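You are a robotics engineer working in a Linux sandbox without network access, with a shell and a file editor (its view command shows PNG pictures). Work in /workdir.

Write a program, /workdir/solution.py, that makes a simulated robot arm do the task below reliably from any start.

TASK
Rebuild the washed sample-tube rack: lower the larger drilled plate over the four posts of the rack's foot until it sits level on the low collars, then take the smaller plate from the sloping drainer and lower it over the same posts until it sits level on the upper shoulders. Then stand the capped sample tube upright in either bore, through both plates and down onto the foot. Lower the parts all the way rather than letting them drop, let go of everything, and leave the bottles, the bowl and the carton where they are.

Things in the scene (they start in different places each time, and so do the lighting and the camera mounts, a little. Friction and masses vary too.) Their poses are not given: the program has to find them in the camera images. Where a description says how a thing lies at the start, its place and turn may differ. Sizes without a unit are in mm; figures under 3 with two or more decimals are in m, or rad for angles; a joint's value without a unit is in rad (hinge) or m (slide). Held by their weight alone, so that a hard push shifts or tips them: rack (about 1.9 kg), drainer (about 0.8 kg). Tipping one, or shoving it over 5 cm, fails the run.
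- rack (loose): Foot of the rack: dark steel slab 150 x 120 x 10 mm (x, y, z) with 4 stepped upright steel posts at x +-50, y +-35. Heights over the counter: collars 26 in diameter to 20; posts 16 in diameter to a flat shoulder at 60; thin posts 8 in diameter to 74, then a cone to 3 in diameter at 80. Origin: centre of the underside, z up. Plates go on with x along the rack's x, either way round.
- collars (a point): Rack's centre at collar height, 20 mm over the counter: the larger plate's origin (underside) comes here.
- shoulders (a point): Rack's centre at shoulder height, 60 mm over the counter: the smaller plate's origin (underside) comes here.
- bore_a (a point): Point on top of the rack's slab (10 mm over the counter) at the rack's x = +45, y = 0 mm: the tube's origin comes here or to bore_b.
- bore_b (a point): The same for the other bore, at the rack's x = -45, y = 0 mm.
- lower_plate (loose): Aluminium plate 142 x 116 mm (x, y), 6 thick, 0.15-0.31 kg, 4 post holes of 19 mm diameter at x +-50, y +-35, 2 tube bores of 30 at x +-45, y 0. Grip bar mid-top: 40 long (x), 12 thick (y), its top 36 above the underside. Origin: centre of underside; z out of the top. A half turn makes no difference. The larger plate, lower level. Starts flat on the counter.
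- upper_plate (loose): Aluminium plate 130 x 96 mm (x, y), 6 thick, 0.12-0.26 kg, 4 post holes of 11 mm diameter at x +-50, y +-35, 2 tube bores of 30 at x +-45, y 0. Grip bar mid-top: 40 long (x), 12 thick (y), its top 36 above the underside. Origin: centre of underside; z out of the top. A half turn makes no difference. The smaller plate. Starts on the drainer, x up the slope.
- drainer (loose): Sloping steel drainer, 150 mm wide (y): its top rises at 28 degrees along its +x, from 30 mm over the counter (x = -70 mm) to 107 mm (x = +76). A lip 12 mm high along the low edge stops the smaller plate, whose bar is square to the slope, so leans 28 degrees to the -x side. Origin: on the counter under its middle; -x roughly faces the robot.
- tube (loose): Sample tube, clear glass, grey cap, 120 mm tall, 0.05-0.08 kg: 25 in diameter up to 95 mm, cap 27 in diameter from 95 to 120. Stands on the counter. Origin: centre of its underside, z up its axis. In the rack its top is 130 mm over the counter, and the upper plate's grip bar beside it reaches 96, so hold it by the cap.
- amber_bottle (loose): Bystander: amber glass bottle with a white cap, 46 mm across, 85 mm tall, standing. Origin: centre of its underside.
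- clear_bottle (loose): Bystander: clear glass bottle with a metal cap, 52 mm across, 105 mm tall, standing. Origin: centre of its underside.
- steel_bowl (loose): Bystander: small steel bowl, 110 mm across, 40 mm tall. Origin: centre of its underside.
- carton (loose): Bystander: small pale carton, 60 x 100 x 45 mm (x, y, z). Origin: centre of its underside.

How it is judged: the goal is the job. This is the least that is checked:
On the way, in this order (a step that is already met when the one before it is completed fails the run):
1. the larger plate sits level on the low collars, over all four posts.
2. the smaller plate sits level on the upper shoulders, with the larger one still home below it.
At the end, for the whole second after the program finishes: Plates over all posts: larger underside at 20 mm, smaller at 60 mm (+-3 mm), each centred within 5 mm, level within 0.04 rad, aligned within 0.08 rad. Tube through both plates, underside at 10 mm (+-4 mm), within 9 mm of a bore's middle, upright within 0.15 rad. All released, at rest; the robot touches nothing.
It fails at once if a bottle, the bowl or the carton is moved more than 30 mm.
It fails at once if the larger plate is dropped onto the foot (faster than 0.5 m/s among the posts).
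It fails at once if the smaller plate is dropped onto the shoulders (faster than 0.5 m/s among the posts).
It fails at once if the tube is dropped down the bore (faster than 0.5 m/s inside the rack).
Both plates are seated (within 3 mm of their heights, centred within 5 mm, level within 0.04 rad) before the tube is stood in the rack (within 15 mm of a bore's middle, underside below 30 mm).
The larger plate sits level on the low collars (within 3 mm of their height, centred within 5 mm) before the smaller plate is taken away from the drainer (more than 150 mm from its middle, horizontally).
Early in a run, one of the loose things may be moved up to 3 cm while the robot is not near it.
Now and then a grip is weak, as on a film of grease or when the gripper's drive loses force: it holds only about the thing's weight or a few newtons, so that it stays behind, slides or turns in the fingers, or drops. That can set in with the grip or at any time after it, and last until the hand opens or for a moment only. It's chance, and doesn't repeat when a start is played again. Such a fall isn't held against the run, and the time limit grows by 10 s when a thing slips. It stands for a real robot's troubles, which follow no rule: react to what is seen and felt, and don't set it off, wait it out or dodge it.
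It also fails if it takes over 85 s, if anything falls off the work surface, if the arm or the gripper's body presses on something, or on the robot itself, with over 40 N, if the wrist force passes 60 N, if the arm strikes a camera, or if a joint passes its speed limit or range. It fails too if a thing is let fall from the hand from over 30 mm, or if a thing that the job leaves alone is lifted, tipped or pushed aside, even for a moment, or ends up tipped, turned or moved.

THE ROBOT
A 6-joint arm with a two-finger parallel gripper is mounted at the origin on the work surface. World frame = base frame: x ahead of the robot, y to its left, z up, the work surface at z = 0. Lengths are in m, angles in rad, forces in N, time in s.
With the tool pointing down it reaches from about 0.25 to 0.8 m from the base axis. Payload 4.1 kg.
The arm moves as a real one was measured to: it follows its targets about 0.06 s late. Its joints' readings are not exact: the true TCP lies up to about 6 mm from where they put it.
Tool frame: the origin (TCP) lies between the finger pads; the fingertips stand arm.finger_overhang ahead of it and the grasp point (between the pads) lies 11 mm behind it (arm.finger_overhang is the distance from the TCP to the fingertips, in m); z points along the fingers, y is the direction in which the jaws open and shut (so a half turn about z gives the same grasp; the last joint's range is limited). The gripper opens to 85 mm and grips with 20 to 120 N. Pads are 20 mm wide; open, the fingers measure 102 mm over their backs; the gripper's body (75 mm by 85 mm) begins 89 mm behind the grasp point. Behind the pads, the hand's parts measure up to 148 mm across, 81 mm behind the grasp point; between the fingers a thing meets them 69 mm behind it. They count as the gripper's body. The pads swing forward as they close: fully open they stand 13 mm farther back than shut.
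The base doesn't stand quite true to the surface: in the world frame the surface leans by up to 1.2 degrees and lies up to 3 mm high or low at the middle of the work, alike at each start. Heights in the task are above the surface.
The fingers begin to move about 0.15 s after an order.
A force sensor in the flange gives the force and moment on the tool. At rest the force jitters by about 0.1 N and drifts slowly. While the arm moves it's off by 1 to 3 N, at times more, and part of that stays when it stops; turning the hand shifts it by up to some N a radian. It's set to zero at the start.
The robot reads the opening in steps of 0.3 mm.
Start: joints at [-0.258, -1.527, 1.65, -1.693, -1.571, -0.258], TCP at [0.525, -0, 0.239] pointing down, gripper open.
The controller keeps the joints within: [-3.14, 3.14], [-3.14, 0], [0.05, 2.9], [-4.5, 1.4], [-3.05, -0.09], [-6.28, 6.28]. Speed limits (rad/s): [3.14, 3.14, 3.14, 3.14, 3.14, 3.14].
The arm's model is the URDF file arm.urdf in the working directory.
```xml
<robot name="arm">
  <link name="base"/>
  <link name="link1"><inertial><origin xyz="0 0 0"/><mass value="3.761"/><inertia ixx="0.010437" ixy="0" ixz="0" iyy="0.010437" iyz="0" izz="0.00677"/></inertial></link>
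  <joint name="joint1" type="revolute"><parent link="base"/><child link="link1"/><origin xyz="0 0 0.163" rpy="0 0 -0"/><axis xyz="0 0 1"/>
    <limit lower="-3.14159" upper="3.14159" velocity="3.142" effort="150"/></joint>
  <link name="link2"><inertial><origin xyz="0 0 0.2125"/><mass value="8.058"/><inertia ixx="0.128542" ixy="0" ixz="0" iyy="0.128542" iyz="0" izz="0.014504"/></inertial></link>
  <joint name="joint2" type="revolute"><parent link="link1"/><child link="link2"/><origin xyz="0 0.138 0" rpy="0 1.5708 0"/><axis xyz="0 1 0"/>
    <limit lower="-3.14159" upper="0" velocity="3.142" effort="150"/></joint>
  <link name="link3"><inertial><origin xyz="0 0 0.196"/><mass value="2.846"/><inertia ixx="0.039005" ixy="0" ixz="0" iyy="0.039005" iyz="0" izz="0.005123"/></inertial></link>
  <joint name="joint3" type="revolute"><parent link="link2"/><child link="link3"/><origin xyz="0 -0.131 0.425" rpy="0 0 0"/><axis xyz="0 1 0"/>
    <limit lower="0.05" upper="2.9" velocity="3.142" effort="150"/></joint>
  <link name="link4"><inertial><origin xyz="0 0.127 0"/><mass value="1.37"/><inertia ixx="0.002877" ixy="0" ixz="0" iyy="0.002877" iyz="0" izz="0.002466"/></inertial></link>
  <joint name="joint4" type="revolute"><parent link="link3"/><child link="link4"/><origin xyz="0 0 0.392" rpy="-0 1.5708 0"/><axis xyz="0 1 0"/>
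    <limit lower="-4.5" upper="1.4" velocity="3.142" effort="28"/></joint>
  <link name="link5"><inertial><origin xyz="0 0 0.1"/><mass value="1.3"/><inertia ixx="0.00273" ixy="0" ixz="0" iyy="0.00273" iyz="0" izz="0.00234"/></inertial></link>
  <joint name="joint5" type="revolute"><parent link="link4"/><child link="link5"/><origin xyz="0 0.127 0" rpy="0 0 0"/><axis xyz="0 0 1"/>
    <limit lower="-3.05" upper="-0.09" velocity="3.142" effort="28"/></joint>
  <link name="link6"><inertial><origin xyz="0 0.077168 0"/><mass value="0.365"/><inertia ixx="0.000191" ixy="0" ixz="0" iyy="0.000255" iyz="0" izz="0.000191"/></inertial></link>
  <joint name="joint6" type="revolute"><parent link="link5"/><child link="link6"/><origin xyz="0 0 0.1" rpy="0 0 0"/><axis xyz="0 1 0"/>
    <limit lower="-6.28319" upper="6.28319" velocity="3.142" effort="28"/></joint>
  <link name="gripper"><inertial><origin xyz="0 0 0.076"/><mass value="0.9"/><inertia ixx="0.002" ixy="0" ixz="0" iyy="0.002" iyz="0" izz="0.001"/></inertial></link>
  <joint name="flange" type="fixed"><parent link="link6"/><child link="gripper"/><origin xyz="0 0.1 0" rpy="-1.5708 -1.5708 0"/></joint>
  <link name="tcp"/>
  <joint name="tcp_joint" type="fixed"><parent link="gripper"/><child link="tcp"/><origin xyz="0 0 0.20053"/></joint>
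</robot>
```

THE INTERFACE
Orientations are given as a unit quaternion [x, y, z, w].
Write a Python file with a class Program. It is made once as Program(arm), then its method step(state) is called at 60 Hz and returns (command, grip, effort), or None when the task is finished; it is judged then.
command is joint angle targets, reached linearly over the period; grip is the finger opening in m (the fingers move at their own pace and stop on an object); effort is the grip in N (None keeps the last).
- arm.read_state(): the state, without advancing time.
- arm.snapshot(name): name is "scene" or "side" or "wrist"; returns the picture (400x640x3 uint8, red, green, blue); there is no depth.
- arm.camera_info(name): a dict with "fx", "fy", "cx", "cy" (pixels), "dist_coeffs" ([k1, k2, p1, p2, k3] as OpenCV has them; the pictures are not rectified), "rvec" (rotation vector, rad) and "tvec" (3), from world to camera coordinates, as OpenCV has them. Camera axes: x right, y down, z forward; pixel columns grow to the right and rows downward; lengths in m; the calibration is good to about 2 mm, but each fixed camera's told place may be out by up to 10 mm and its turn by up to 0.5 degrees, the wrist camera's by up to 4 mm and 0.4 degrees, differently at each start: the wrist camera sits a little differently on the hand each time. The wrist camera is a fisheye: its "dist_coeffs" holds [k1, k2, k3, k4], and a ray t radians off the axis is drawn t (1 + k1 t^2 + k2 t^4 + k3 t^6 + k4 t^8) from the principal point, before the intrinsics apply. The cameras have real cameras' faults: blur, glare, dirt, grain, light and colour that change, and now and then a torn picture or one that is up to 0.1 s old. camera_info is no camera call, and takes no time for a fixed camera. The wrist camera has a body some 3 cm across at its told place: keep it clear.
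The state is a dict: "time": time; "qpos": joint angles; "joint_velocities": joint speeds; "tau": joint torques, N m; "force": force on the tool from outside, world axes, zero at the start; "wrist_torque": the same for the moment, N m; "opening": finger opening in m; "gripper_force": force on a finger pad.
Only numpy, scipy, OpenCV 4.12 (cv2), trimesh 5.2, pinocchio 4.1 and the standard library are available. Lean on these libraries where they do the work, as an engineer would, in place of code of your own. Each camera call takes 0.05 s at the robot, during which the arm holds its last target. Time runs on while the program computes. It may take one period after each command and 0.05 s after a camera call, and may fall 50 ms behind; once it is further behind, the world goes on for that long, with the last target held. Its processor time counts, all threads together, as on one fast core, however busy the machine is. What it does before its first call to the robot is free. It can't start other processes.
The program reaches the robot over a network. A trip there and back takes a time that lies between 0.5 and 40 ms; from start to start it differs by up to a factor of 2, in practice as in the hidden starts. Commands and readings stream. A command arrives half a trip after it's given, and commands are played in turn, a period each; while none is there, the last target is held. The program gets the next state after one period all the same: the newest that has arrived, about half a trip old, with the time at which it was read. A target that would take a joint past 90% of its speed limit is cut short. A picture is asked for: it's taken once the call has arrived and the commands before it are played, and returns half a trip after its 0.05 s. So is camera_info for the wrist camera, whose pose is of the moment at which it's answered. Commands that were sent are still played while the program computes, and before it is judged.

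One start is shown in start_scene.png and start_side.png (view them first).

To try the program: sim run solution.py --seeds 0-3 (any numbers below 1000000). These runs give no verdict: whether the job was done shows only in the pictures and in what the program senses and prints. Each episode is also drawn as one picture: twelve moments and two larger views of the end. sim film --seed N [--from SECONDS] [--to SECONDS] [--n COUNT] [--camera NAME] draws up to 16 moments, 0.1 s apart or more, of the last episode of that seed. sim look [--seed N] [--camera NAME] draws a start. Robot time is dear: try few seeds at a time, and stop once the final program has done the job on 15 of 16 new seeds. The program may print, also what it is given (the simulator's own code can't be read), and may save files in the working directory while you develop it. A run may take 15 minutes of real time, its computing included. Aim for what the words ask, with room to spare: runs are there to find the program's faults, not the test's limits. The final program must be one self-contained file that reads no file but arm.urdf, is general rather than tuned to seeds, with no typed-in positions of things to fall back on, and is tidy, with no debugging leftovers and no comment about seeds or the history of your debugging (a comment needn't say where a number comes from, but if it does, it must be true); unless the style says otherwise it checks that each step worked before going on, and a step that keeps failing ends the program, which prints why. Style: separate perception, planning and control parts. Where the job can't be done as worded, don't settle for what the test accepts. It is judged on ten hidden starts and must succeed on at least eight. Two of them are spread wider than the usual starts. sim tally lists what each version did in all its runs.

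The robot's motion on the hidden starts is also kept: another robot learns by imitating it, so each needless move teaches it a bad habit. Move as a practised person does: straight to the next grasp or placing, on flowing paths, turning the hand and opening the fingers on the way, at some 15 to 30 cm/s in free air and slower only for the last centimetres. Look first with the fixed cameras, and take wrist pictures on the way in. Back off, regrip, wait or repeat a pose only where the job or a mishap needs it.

View /workdir/start_scene.png

View /workdir/start_side.png

```bash
cd /workdir; ls -la; sim --help; sim run --help; sim look --help; sim film --help; nproc; python3 -V
```

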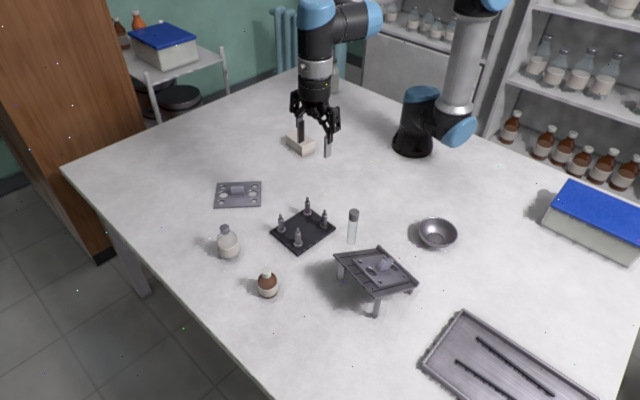

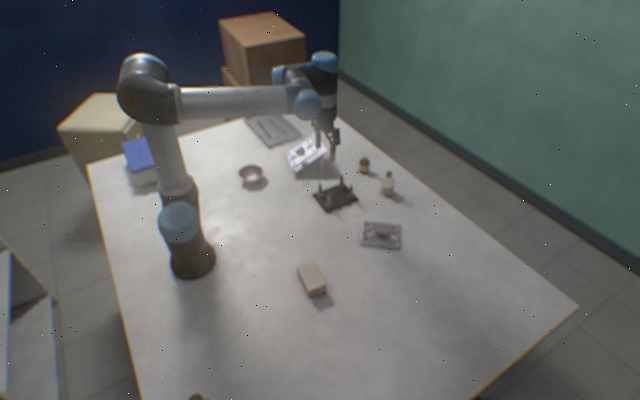

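```text
total 656
drwxr-xr-x  3 agent agent   4096 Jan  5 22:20 .
drwxr-xr-x 23 root  root    4096 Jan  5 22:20 ..
-rw-r--r--  1 agent agent   2854 Jan  1  1970 arm.urdf
drwxr-xr-x  2 agent agent   4096 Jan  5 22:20 pics
-rw-r--r--  1 agent agent 295385 Jan  1  1970 start_scene.png
-rw-r--r--  1 agent agent 352460 Jan  1  1970 start_side.png
usage: sim [-h] {run,look,film,tally} ...

positional arguments:
  {run,look,film,tally}

options:
  -h, --help            show this help message and exit
usage: sim run [-h] [--seeds SEEDS] [--film] program

positional arguments:
  program

options:
  -h, --help     show this help message and exit
  --seeds SEEDS
  --film
usage: sim look [-h] [--seed SEED] [--camera CAMERA]

options:
  -h, --help       show this help message and exit
  --seed SEED
  --camera CAMERA
usage: sim film [-h] [--seed SEED] [--from START] [--to STOP] [--n N]
                [--camera CAMERA]

options:
  -h, --help       show this help message and exit
  --seed SEED
  --from START
  --to STOP
  --n N
  --camera CAMERA
4
Python 3.13.15
```

```bash
cd /workdir; for s in 1 2 3; do sim look --seed $s; done; sim look --seed 1 --camera wrist; ls pics; sim tally; pip list 2>/dev/null
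```

```text
picture: /workdir/pics/look_1.png
picture: /workdir/pics/look_2.png
picture: /workdir/pics/look_3.png
picture: /workdir/pics/look_4.png
look_1.png
look_2.png
look_3.png
look_4.png
no runs yet
```

View /workdir/pics/look_1.png

View /workdir/pics/look_2.png

View /workdir/pics/look_3.png

View /workdir/pics/look_4.png

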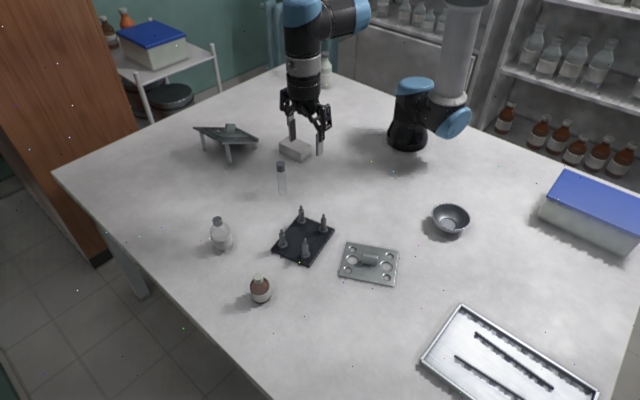

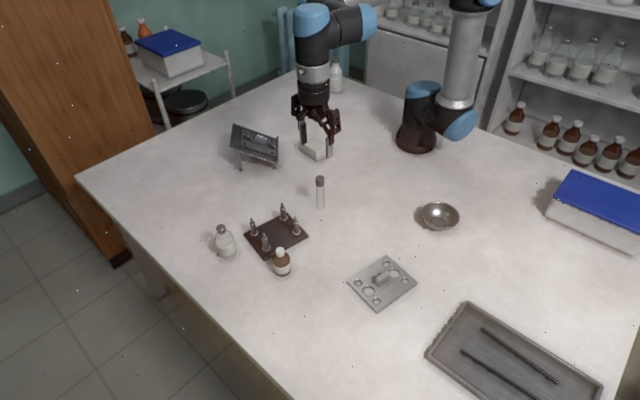

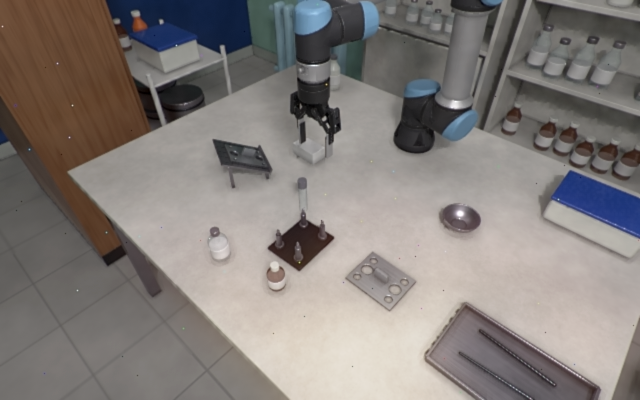

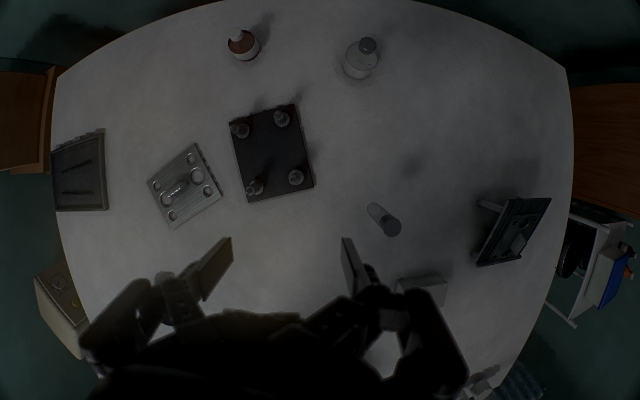

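```bash
cd /workdir; mkdir -p dev data; cat > dev/probe0.py <<'E'
import numpy as np, pickle, os, time
class Program:
    def __init__(s, arm): s.arm=arm
    def step(s, st):
        a=s.arm; d={'st':st}
        for n in ('scene','side','wrist'):
            d[n]=([a.snapshot(n) for _ in range(2)], a.camera_info(n))
        import hashlib
        h=hashlib.md5(np.array(d['scene'][1]['tvec']).tobytes()).hexdigest()[:6]
        pickle.dump(d,open(f'/workdir/data/start_{h}.pkl','wb'))
        print('ID',h, a.finger_overhang,[x for x in dir(a) if x[0]!='_'], a.read_state()['time'])
        for n in ('scene','side','wrist'): print(n,d[n][1])
        print(st)
        return None
E
time sim run dev/probe0.py --seeds 0-1; ls data
```

```text
seed 0: ran (1.66 s)
  peaks (forces smoothed over 0.04 s; joint_speed as a share of its limit): {'wrist_N': 0.02, 'joint_speed': 0.0}
  printed:
    ID 9248d9 0.008 ['Unreachable', 'camera_info', 'finger_overhang', 'read_state', 'snapshot'] 0.3583
    scene {'fx': 391.42, 'fy': 390.97, 'cx': 319.06, 'cy': 198.53, 'dist_coeffs': array([-0.05472,  0.0615 ,  0.0004 ,  0.00075, -0.02051]), 'rvec': array([ 1.05504114,  2.41475089, -1.03862376]), 'tvec': array([ 0.33135011, -0.20754278,  1.45509502])}
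    side {'fx': 366.35, 'fy': 366.46, 'cx': 321.98, 'cy': 193.03, 'dist_coeffs': array([-0.0326 ,  0.03686, -0.00016, -0.00024, -0.01284]), 'rvec': array([ 2.2571561 , -0.60218085,  0.28711772]), 'tvec': array([-0.44213072,  0.20368714,  1.22909141])}
    wrist {'fx': 246.16, 'fy': 246.18400000000003, 'cx': 312.924, 'cy': 212.57600000000002, 'dist_coeffs': array([-0.02315,  0.0018 , -0.00017, -0.00064]), 'rvec': array([-2.09798807,  2.09904989,  0.24461193]), 'tvec': array([-0.01780294,  0.48040774,  0.54434402])}
    {'time': 0.0, 'qpos': array([-0.258096, -1.527096,  1.649604, -1.6932  , -1.5708  , -0.258108]), 'joint_velocities': array([ 0.00052249,  0.00024348, -0.00100114, -0.00020631, -0.00031355,
           -0.00049358]), 'tau': array([ 6.10459576e-01, -2.51615164e+01, -2.29388637e+01, -2.53318491e+00,
            1.57382263e-02,  9.83427752e-03]), 'force': array([0., 0., 0.]), 'wrist_torque': array([-3.96793458e-05, -5.58301072e-04,  3.37722125e-04]), 'gripper_force': 0.0, 'opening': 0.08527299999999999}
seed 1: ran (1.7 s)
  peaks (forces smoothed over 0.04 s; joint_speed as a share of its limit): {'wrist_N': 0.02, 'joint_speed': 0.0}
  printed:
    ID b66bb1 0.008 ['Unreachable', 'camera_info', 'finger_overhang', 'read_state', 'snapshot'] 0.3917
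    scene {'fx': 391.42, 'fy': 390.97, 'cx': 319.06, 'cy': 198.53, 'dist_coeffs': array([-0.05472,  0.0615 ,  0.0004 ,  0.00075, -0.02051]), 'rvec': array([ 1.08553937,  2.39065078, -1.03968042]), 'tvec': array([ 0.32124433, -0.22869086,  1.4253325 ])}
    side {'fx': 366.35, 'fy': 366.46, 'cx': 321.98, 'cy': 193.03, 'dist_coeffs': array([-0.0326 ,  0.03686, -0.00016, -0.00024, -0.01284]), 'rvec': array([ 2.2548613 , -0.64612611,  0.27041766]), 'tvec': array([-0.43088005,  0.22408659,  1.23146154])}
    wrist {'fx': 246.16, 'fy': 246.18400000000003, 'cx': 312.924, 'cy': 212.57600000000002, 'dist_coeffs': array([-0.02315,  0.0018 , -0.00017, -0.00064]), 'rvec': array([-2.09798817,  2.09904977,  0.24461174]), 'tvec': array([-0.01780167,  0.48040729,  0.54434654])}
    {'time': 0.0, 'qpos': array([-0.258096, -1.527096,  1.649604, -1.6932  , -1.5708  , -0.258096]), 'joint_velocities': array([ 1.13196689e-04,  5.32001636e-04, -9.13848296e-04,  1.53839435e-05,
            8.25382866e-04,  2.28561093e-05]), 'tau': array([ 6.15776711e-01, -2.51936691e+01, -2.29267282e+01, -2.52954358e+00,
            4.28331639e-02,  2.28598046e-02]), 'force': array([0., 0., 0.]), 'wrist_torque': array([0.00647103, 0.00431377, 0.00243835]), 'gripper_force': 0.0, 'opening': 0.08527299999999999}
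2 run
start_9248d9.pkl
start_b66bb1.pkl

real	0m8.178s
user	0m0.031s
sys	0m0.009s
```

```bash
cd /workdir; sim run dev/probe0.py --seeds 2-23 > data/probe0.log; mv data/start_9248d9.pkl data/s0.pkl; mv data/start_b66bb1.pkl data/s1.pkl
python3 - <<'E'
import re,os,pickle,cv2,numpy as np
t=open('data/probe0.log').read()
for s,h in re.findall(r'seed (\d+):.*?ID (\w+)',t,re.S): os.rename(f'data/start_{h}.pkl',f'data/s{s}.pkl')
D=[pickle.load(open(f'data/s{i}.pkl','rb')) for i in range(24)]
for n,crop in (('scene',(100,340,150,510)),('side',(90,330,170,530)),('wrist',(0,330,40,600))):
  for k in range(2):
    ims=[d[n][0][0][crop[0]:crop[1],crop[2]:crop[3],::-1] for d in D[k*12:k*12+12]]
    if n!='wrist': ims=[cv2.resize(i,None,fx=1.5,fy=1.5,interpolation=cv2.INTER_CUBIC) for i in ims]
    cv2.imwrite(f'pics/m_{n}{k}.png',np.vstack([np.hstack(ims[r*3:r*3+3]) for r in range(4)]))
E
```

View /workdir/pics/m_scene0.png

View /workdir/pics/m_scene1.png

View /workdir/pics/m_wrist0.png

View /workdir/pics/m_side0.png

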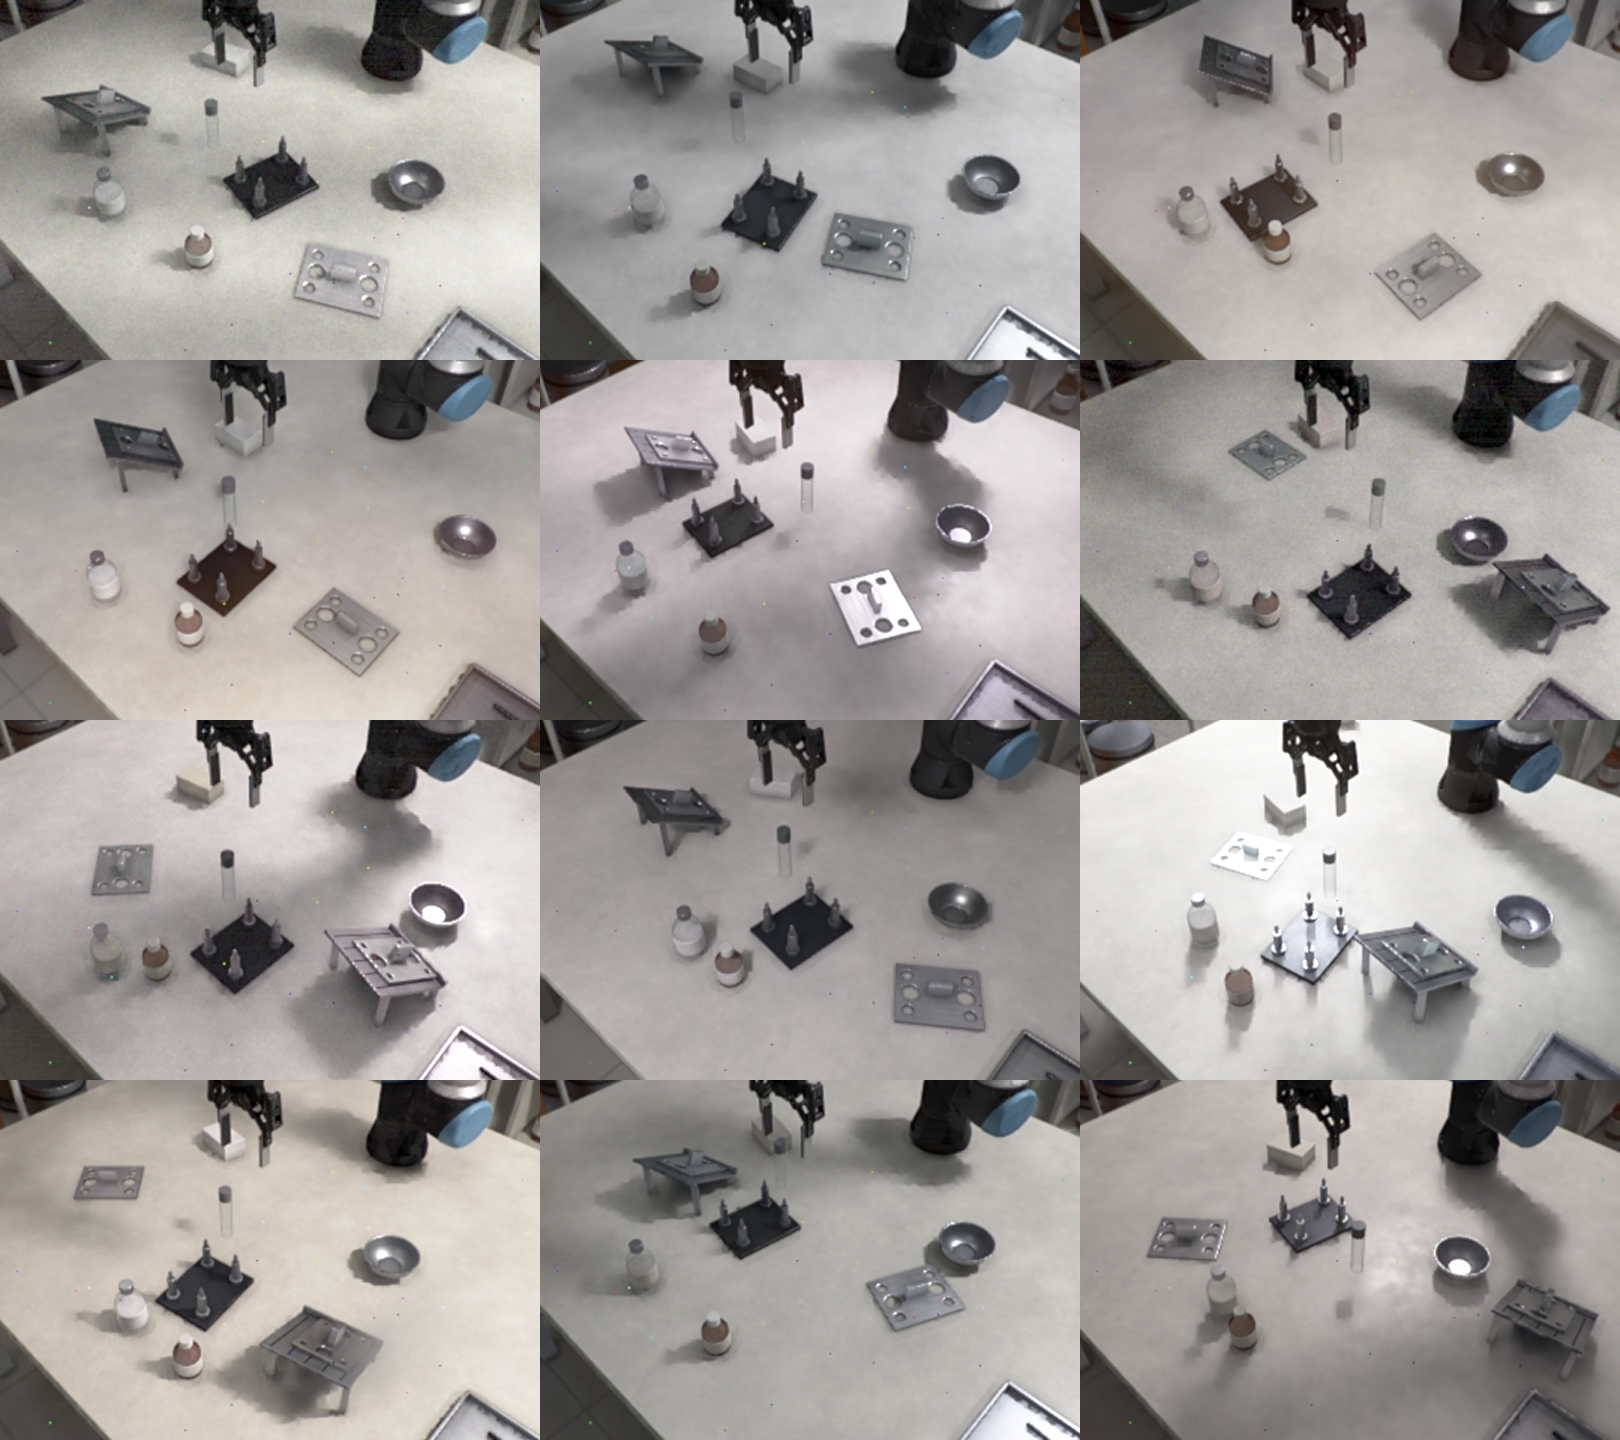

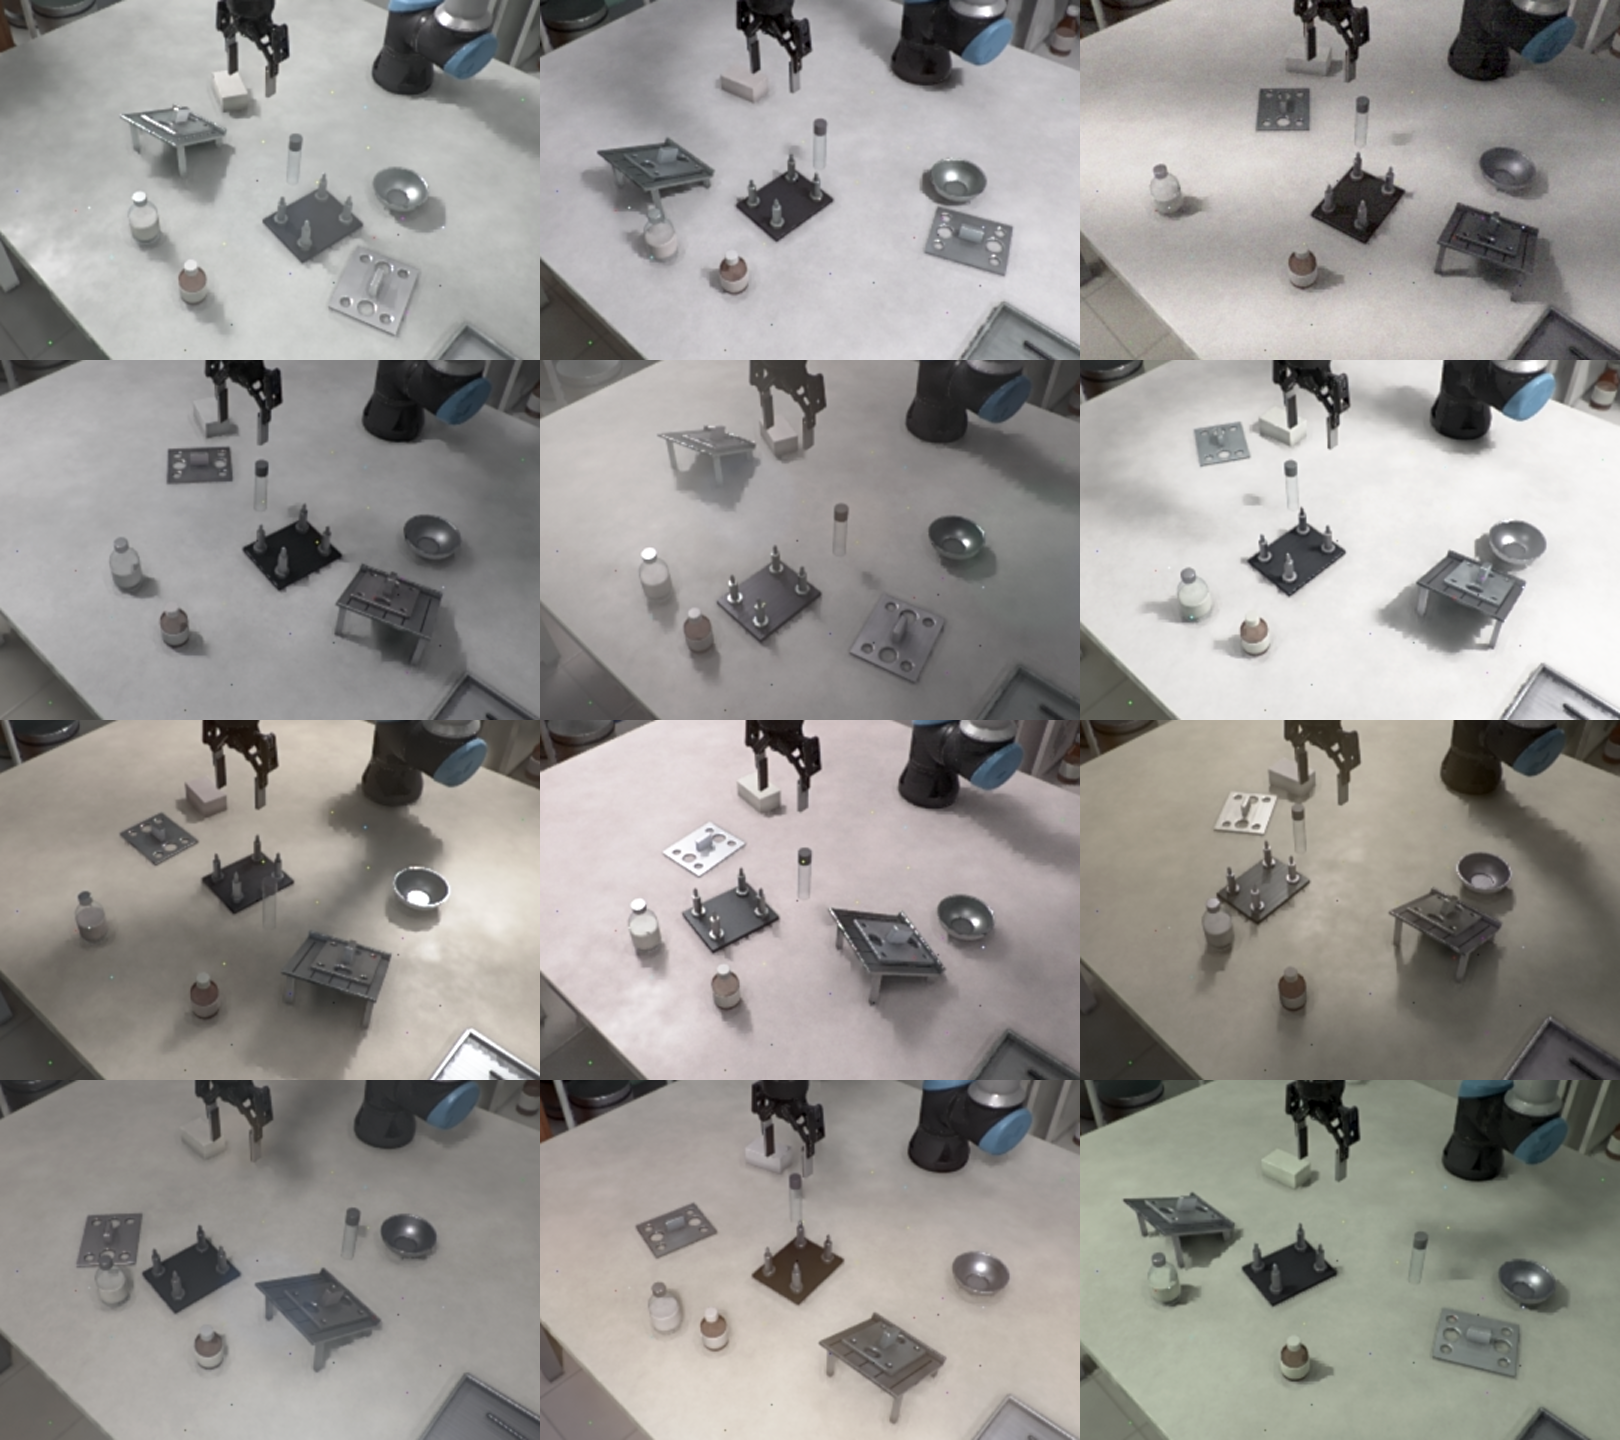

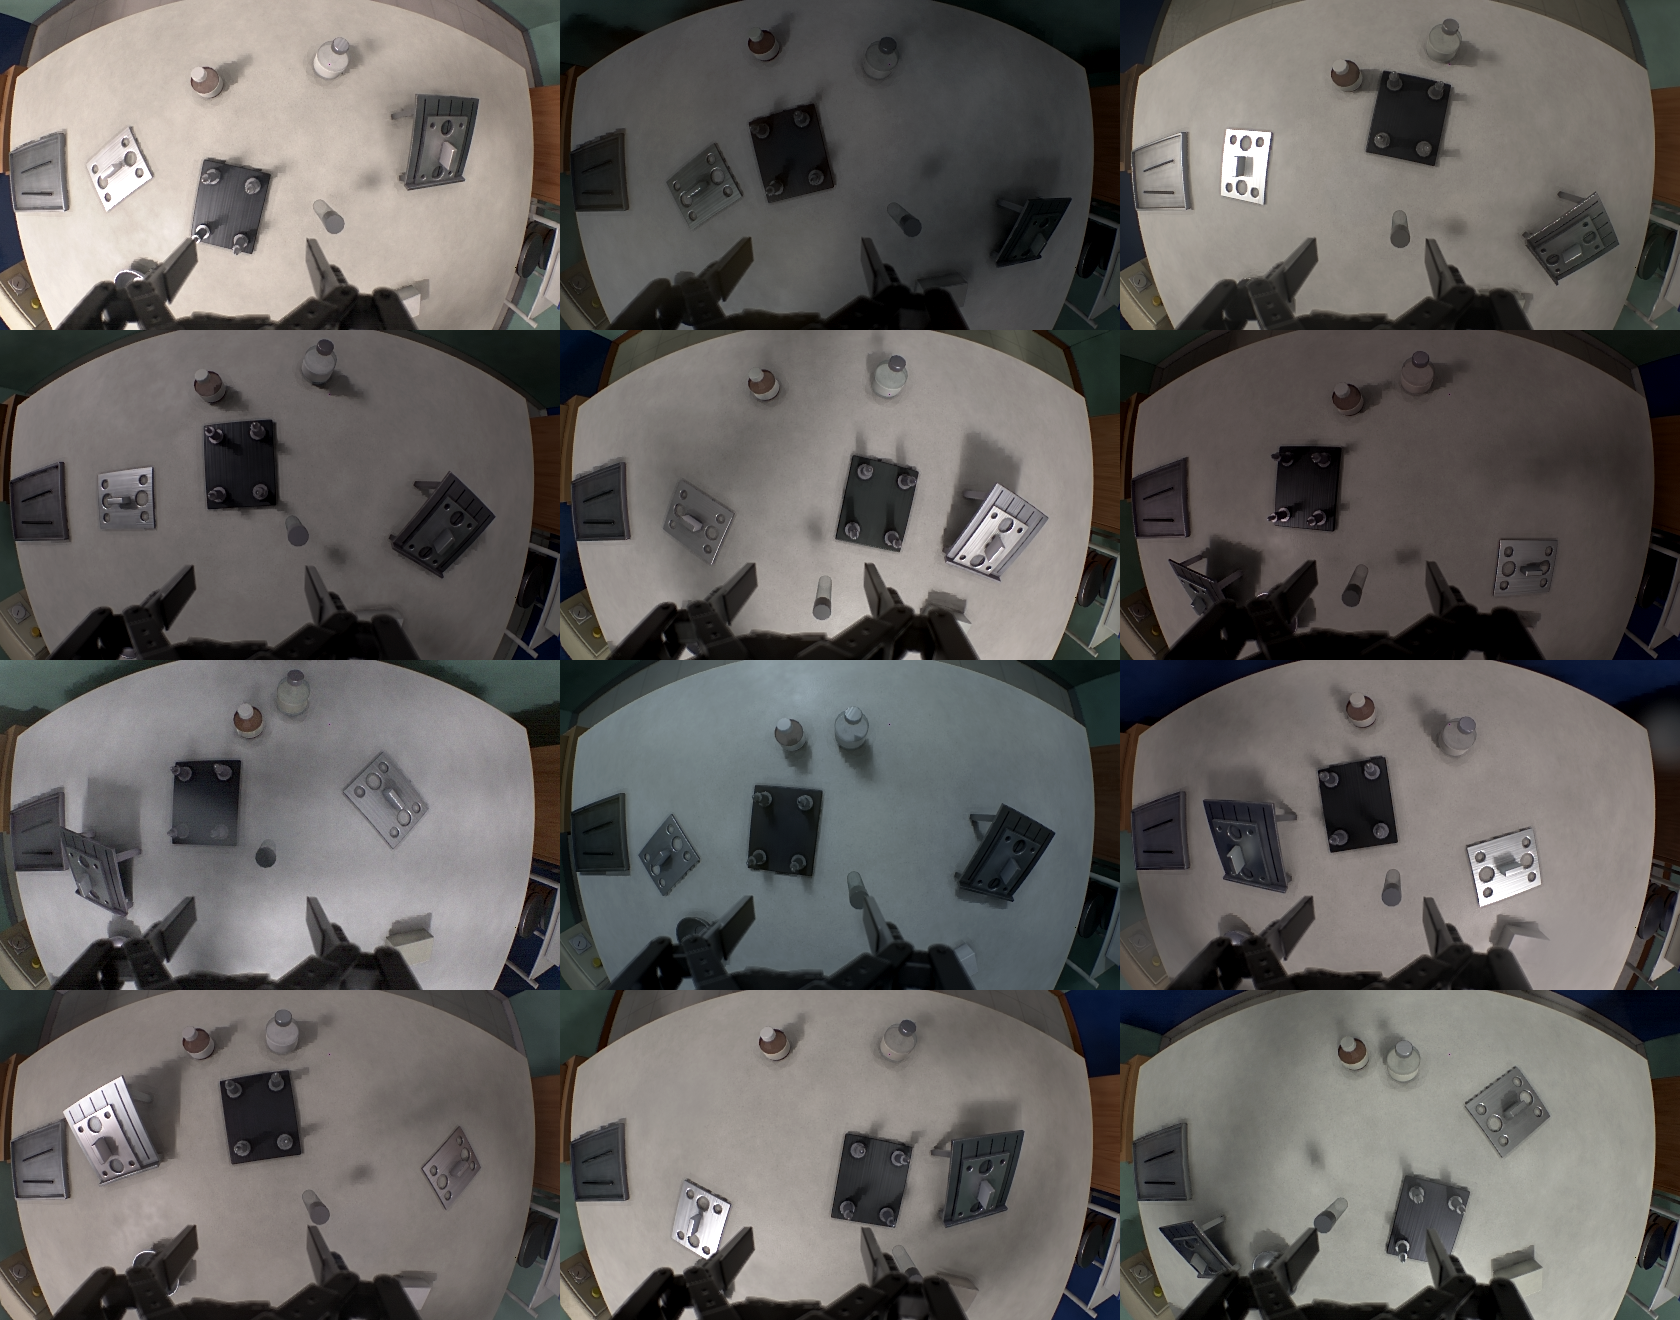

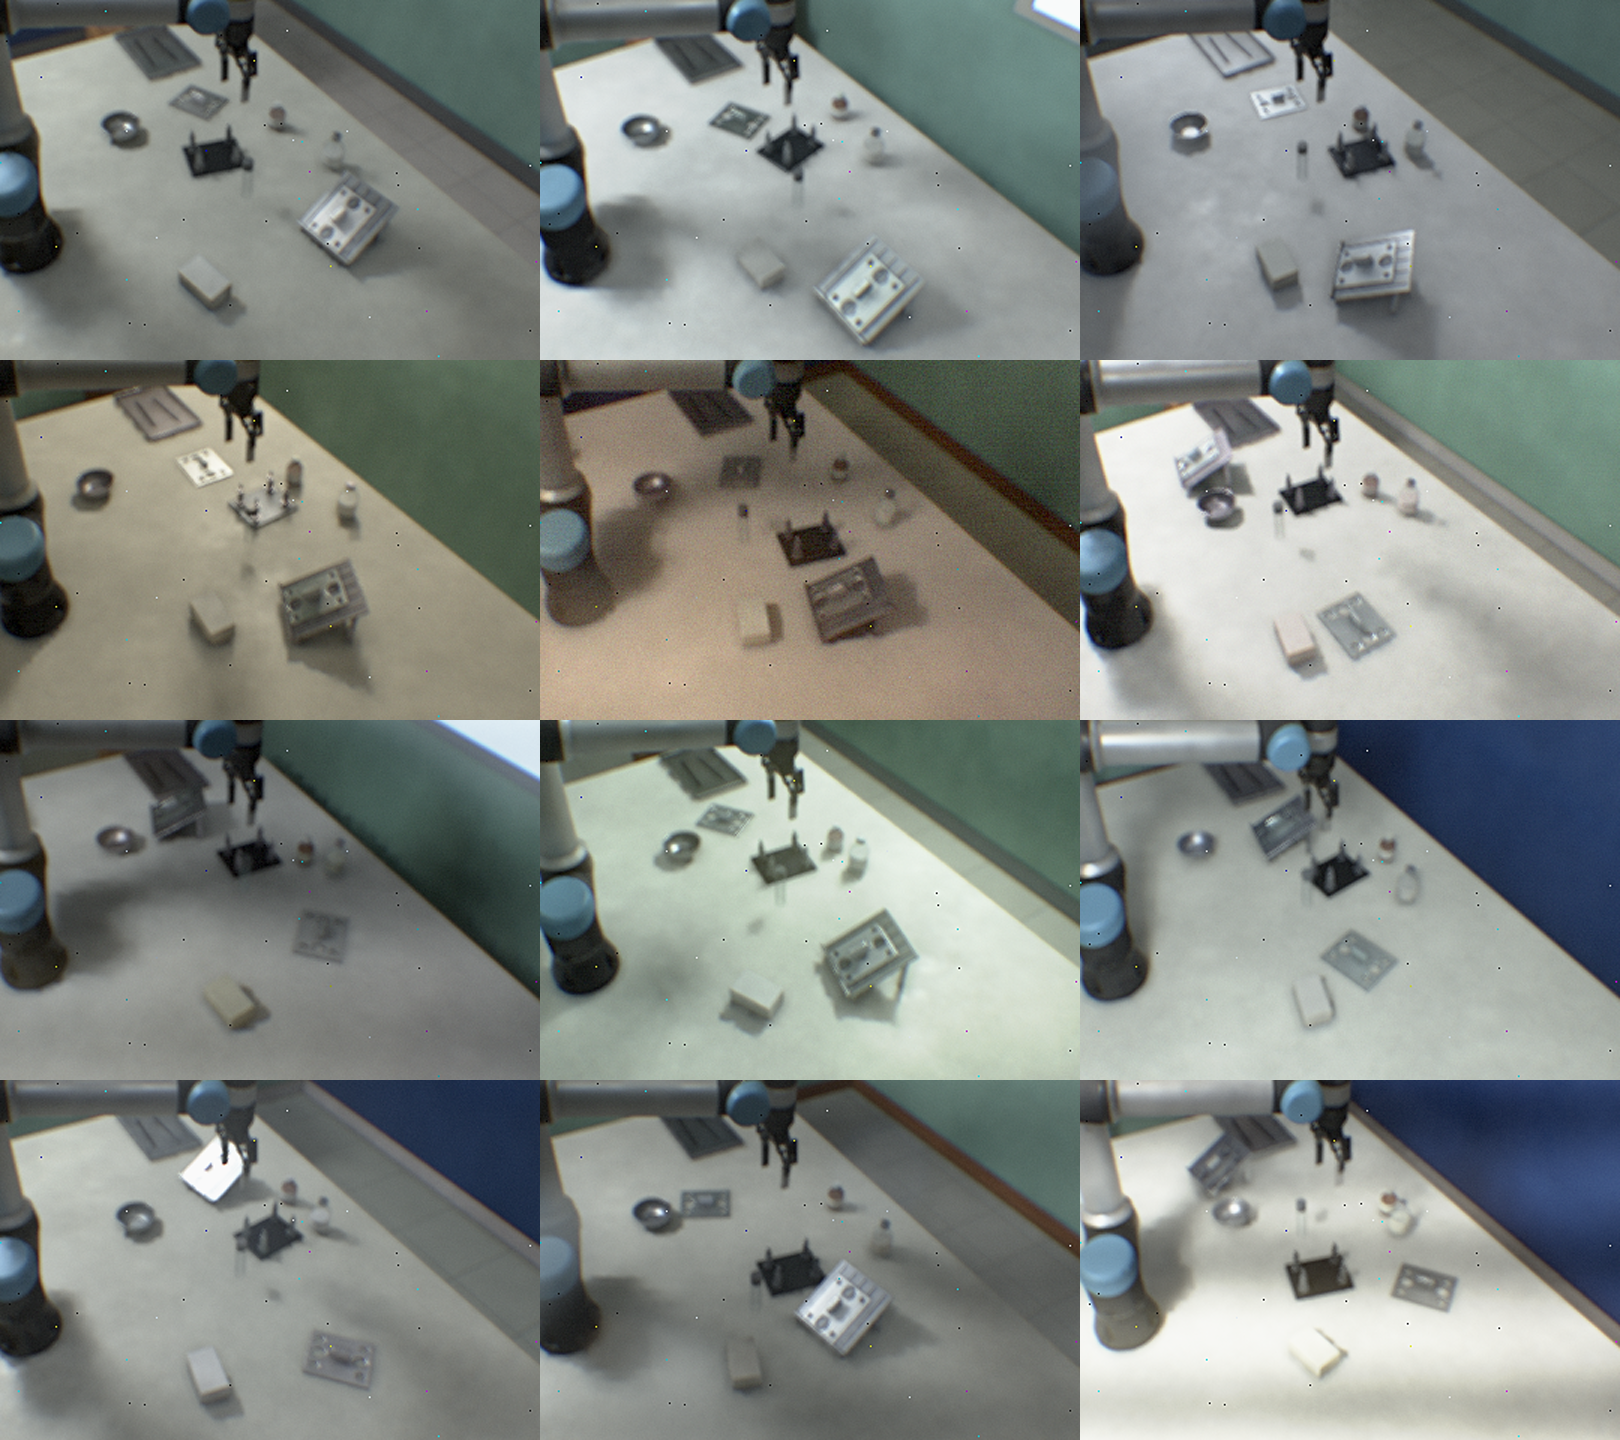

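```bash
cd /workdir; python3 - <<'E'
import pickle,cv2,numpy as np,pinocchio as pin,time
np.set_printoptions(precision=4,suppress=True)
cv2.setNumThreads(1)
m=pin.buildModelFromUrdf('arm.urdf');dt=m.createData()
for s in (0,1,5):
  d=pickle.load(open(f'data/s{s}.pkl','rb'))
  pin.framesForwardKinematics(m,dt,d['st']['qpos']);T=dt.oMf[m.getFrameId('tcp')]
  for n in('scene','side','wrist'):
    i=d[n][1];C=pin.SE3(cv2.Rodrigues(i['rvec'])[0],i['tvec']).inverse();print(n,C.translation)
  print(T.homogeneous,(T.inverse()*C).homogeneous)
P=np.random.rand(100000,1,3)+[0,0,1];K=np.eye(3)
t=time.time();cv2.projectPoints(P,np.zeros(3),np.zeros(3),K,np.zeros(5));print(time.time()-t)
t=time.time();cv2.fisheye.projectPoints(P,np.zeros(3),np.zeros(3),K,np.zeros(4));print(time.time()-t)
D=lambda s:pickle.load(open(f'data/s{s}.pkl','rb'))
def c(s,n,x,y,r=70): return cv2.resize(D(s)[n][0][0][y-r:y+r,x-r:x+r,::-1],(560,560),interpolation=cv2.INTER_CUBIC)
cv2.imwrite('pics/z.png',np.vstack([np.hstack([c(4,'wrist',475,200),c(9,'wrist',150,140),c(0,'wrist',270,205)]),np.hstack([c(6,'scene',405,270,50),c(8,'wrist',425,205),c(19,'scene',380,250,50)])]))
E
```

View /workdir/pics/z.png

```text
scene [1.0969 0.5777 0.8563]
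side [-0.0189 -0.8724  0.993 ]
wrist [ 0.5927 -0.0181  0.4193]
[[ 1.      0.     -0.0001  0.525 ]
 [ 0.     -1.      0.      0.    ]
 [-0.0001 -0.     -1.      0.2391]
 [ 0.      0.      0.      1.    ]] [[-0.0005 -0.9732 -0.2298  0.0677]
 [ 1.     -0.0005 -0.0001  0.0181]
 [ 0.     -0.2298  0.9732 -0.1802]
 [ 0.      0.      0.      1.    ]]
scene [1.1017 0.5567 0.8145]
side [-0.0194 -0.8582  1.0077]
wrist [ 0.5927 -0.0181  0.4193]
[[ 1.      0.     -0.0001  0.525 ]
 [ 0.     -1.      0.      0.    ]
 [-0.0001 -0.     -1.      0.2391]
 [ 0.      0.      0.      1.    ]] [[-0.0005 -0.9732 -0.2298  0.0677]
 [ 1.     -0.0005 -0.0001  0.0181]
 [ 0.     -0.2298  0.9732 -0.1802]
 [ 0.      0.      0.      1.    ]]
scene [1.1052 0.5677 0.8408]
side [-0.0386 -0.8618  1.0153]
wrist [ 0.5927 -0.0181  0.4193]
[[ 1.      0.     -0.0001  0.525 ]
 [ 0.     -1.      0.      0.    ]
 [-0.0001 -0.     -1.      0.2391]
 [ 0.      0.      0.      1.    ]] [[-0.0005 -0.9732 -0.2298  0.0677]
 [ 1.     -0.0005 -0.0001  0.0181]
 [ 0.     -0.2298  0.9732 -0.1802]
 [ 0.      0.      0.      1.    ]]
0.05072617530822754
0.015467405319213867
```

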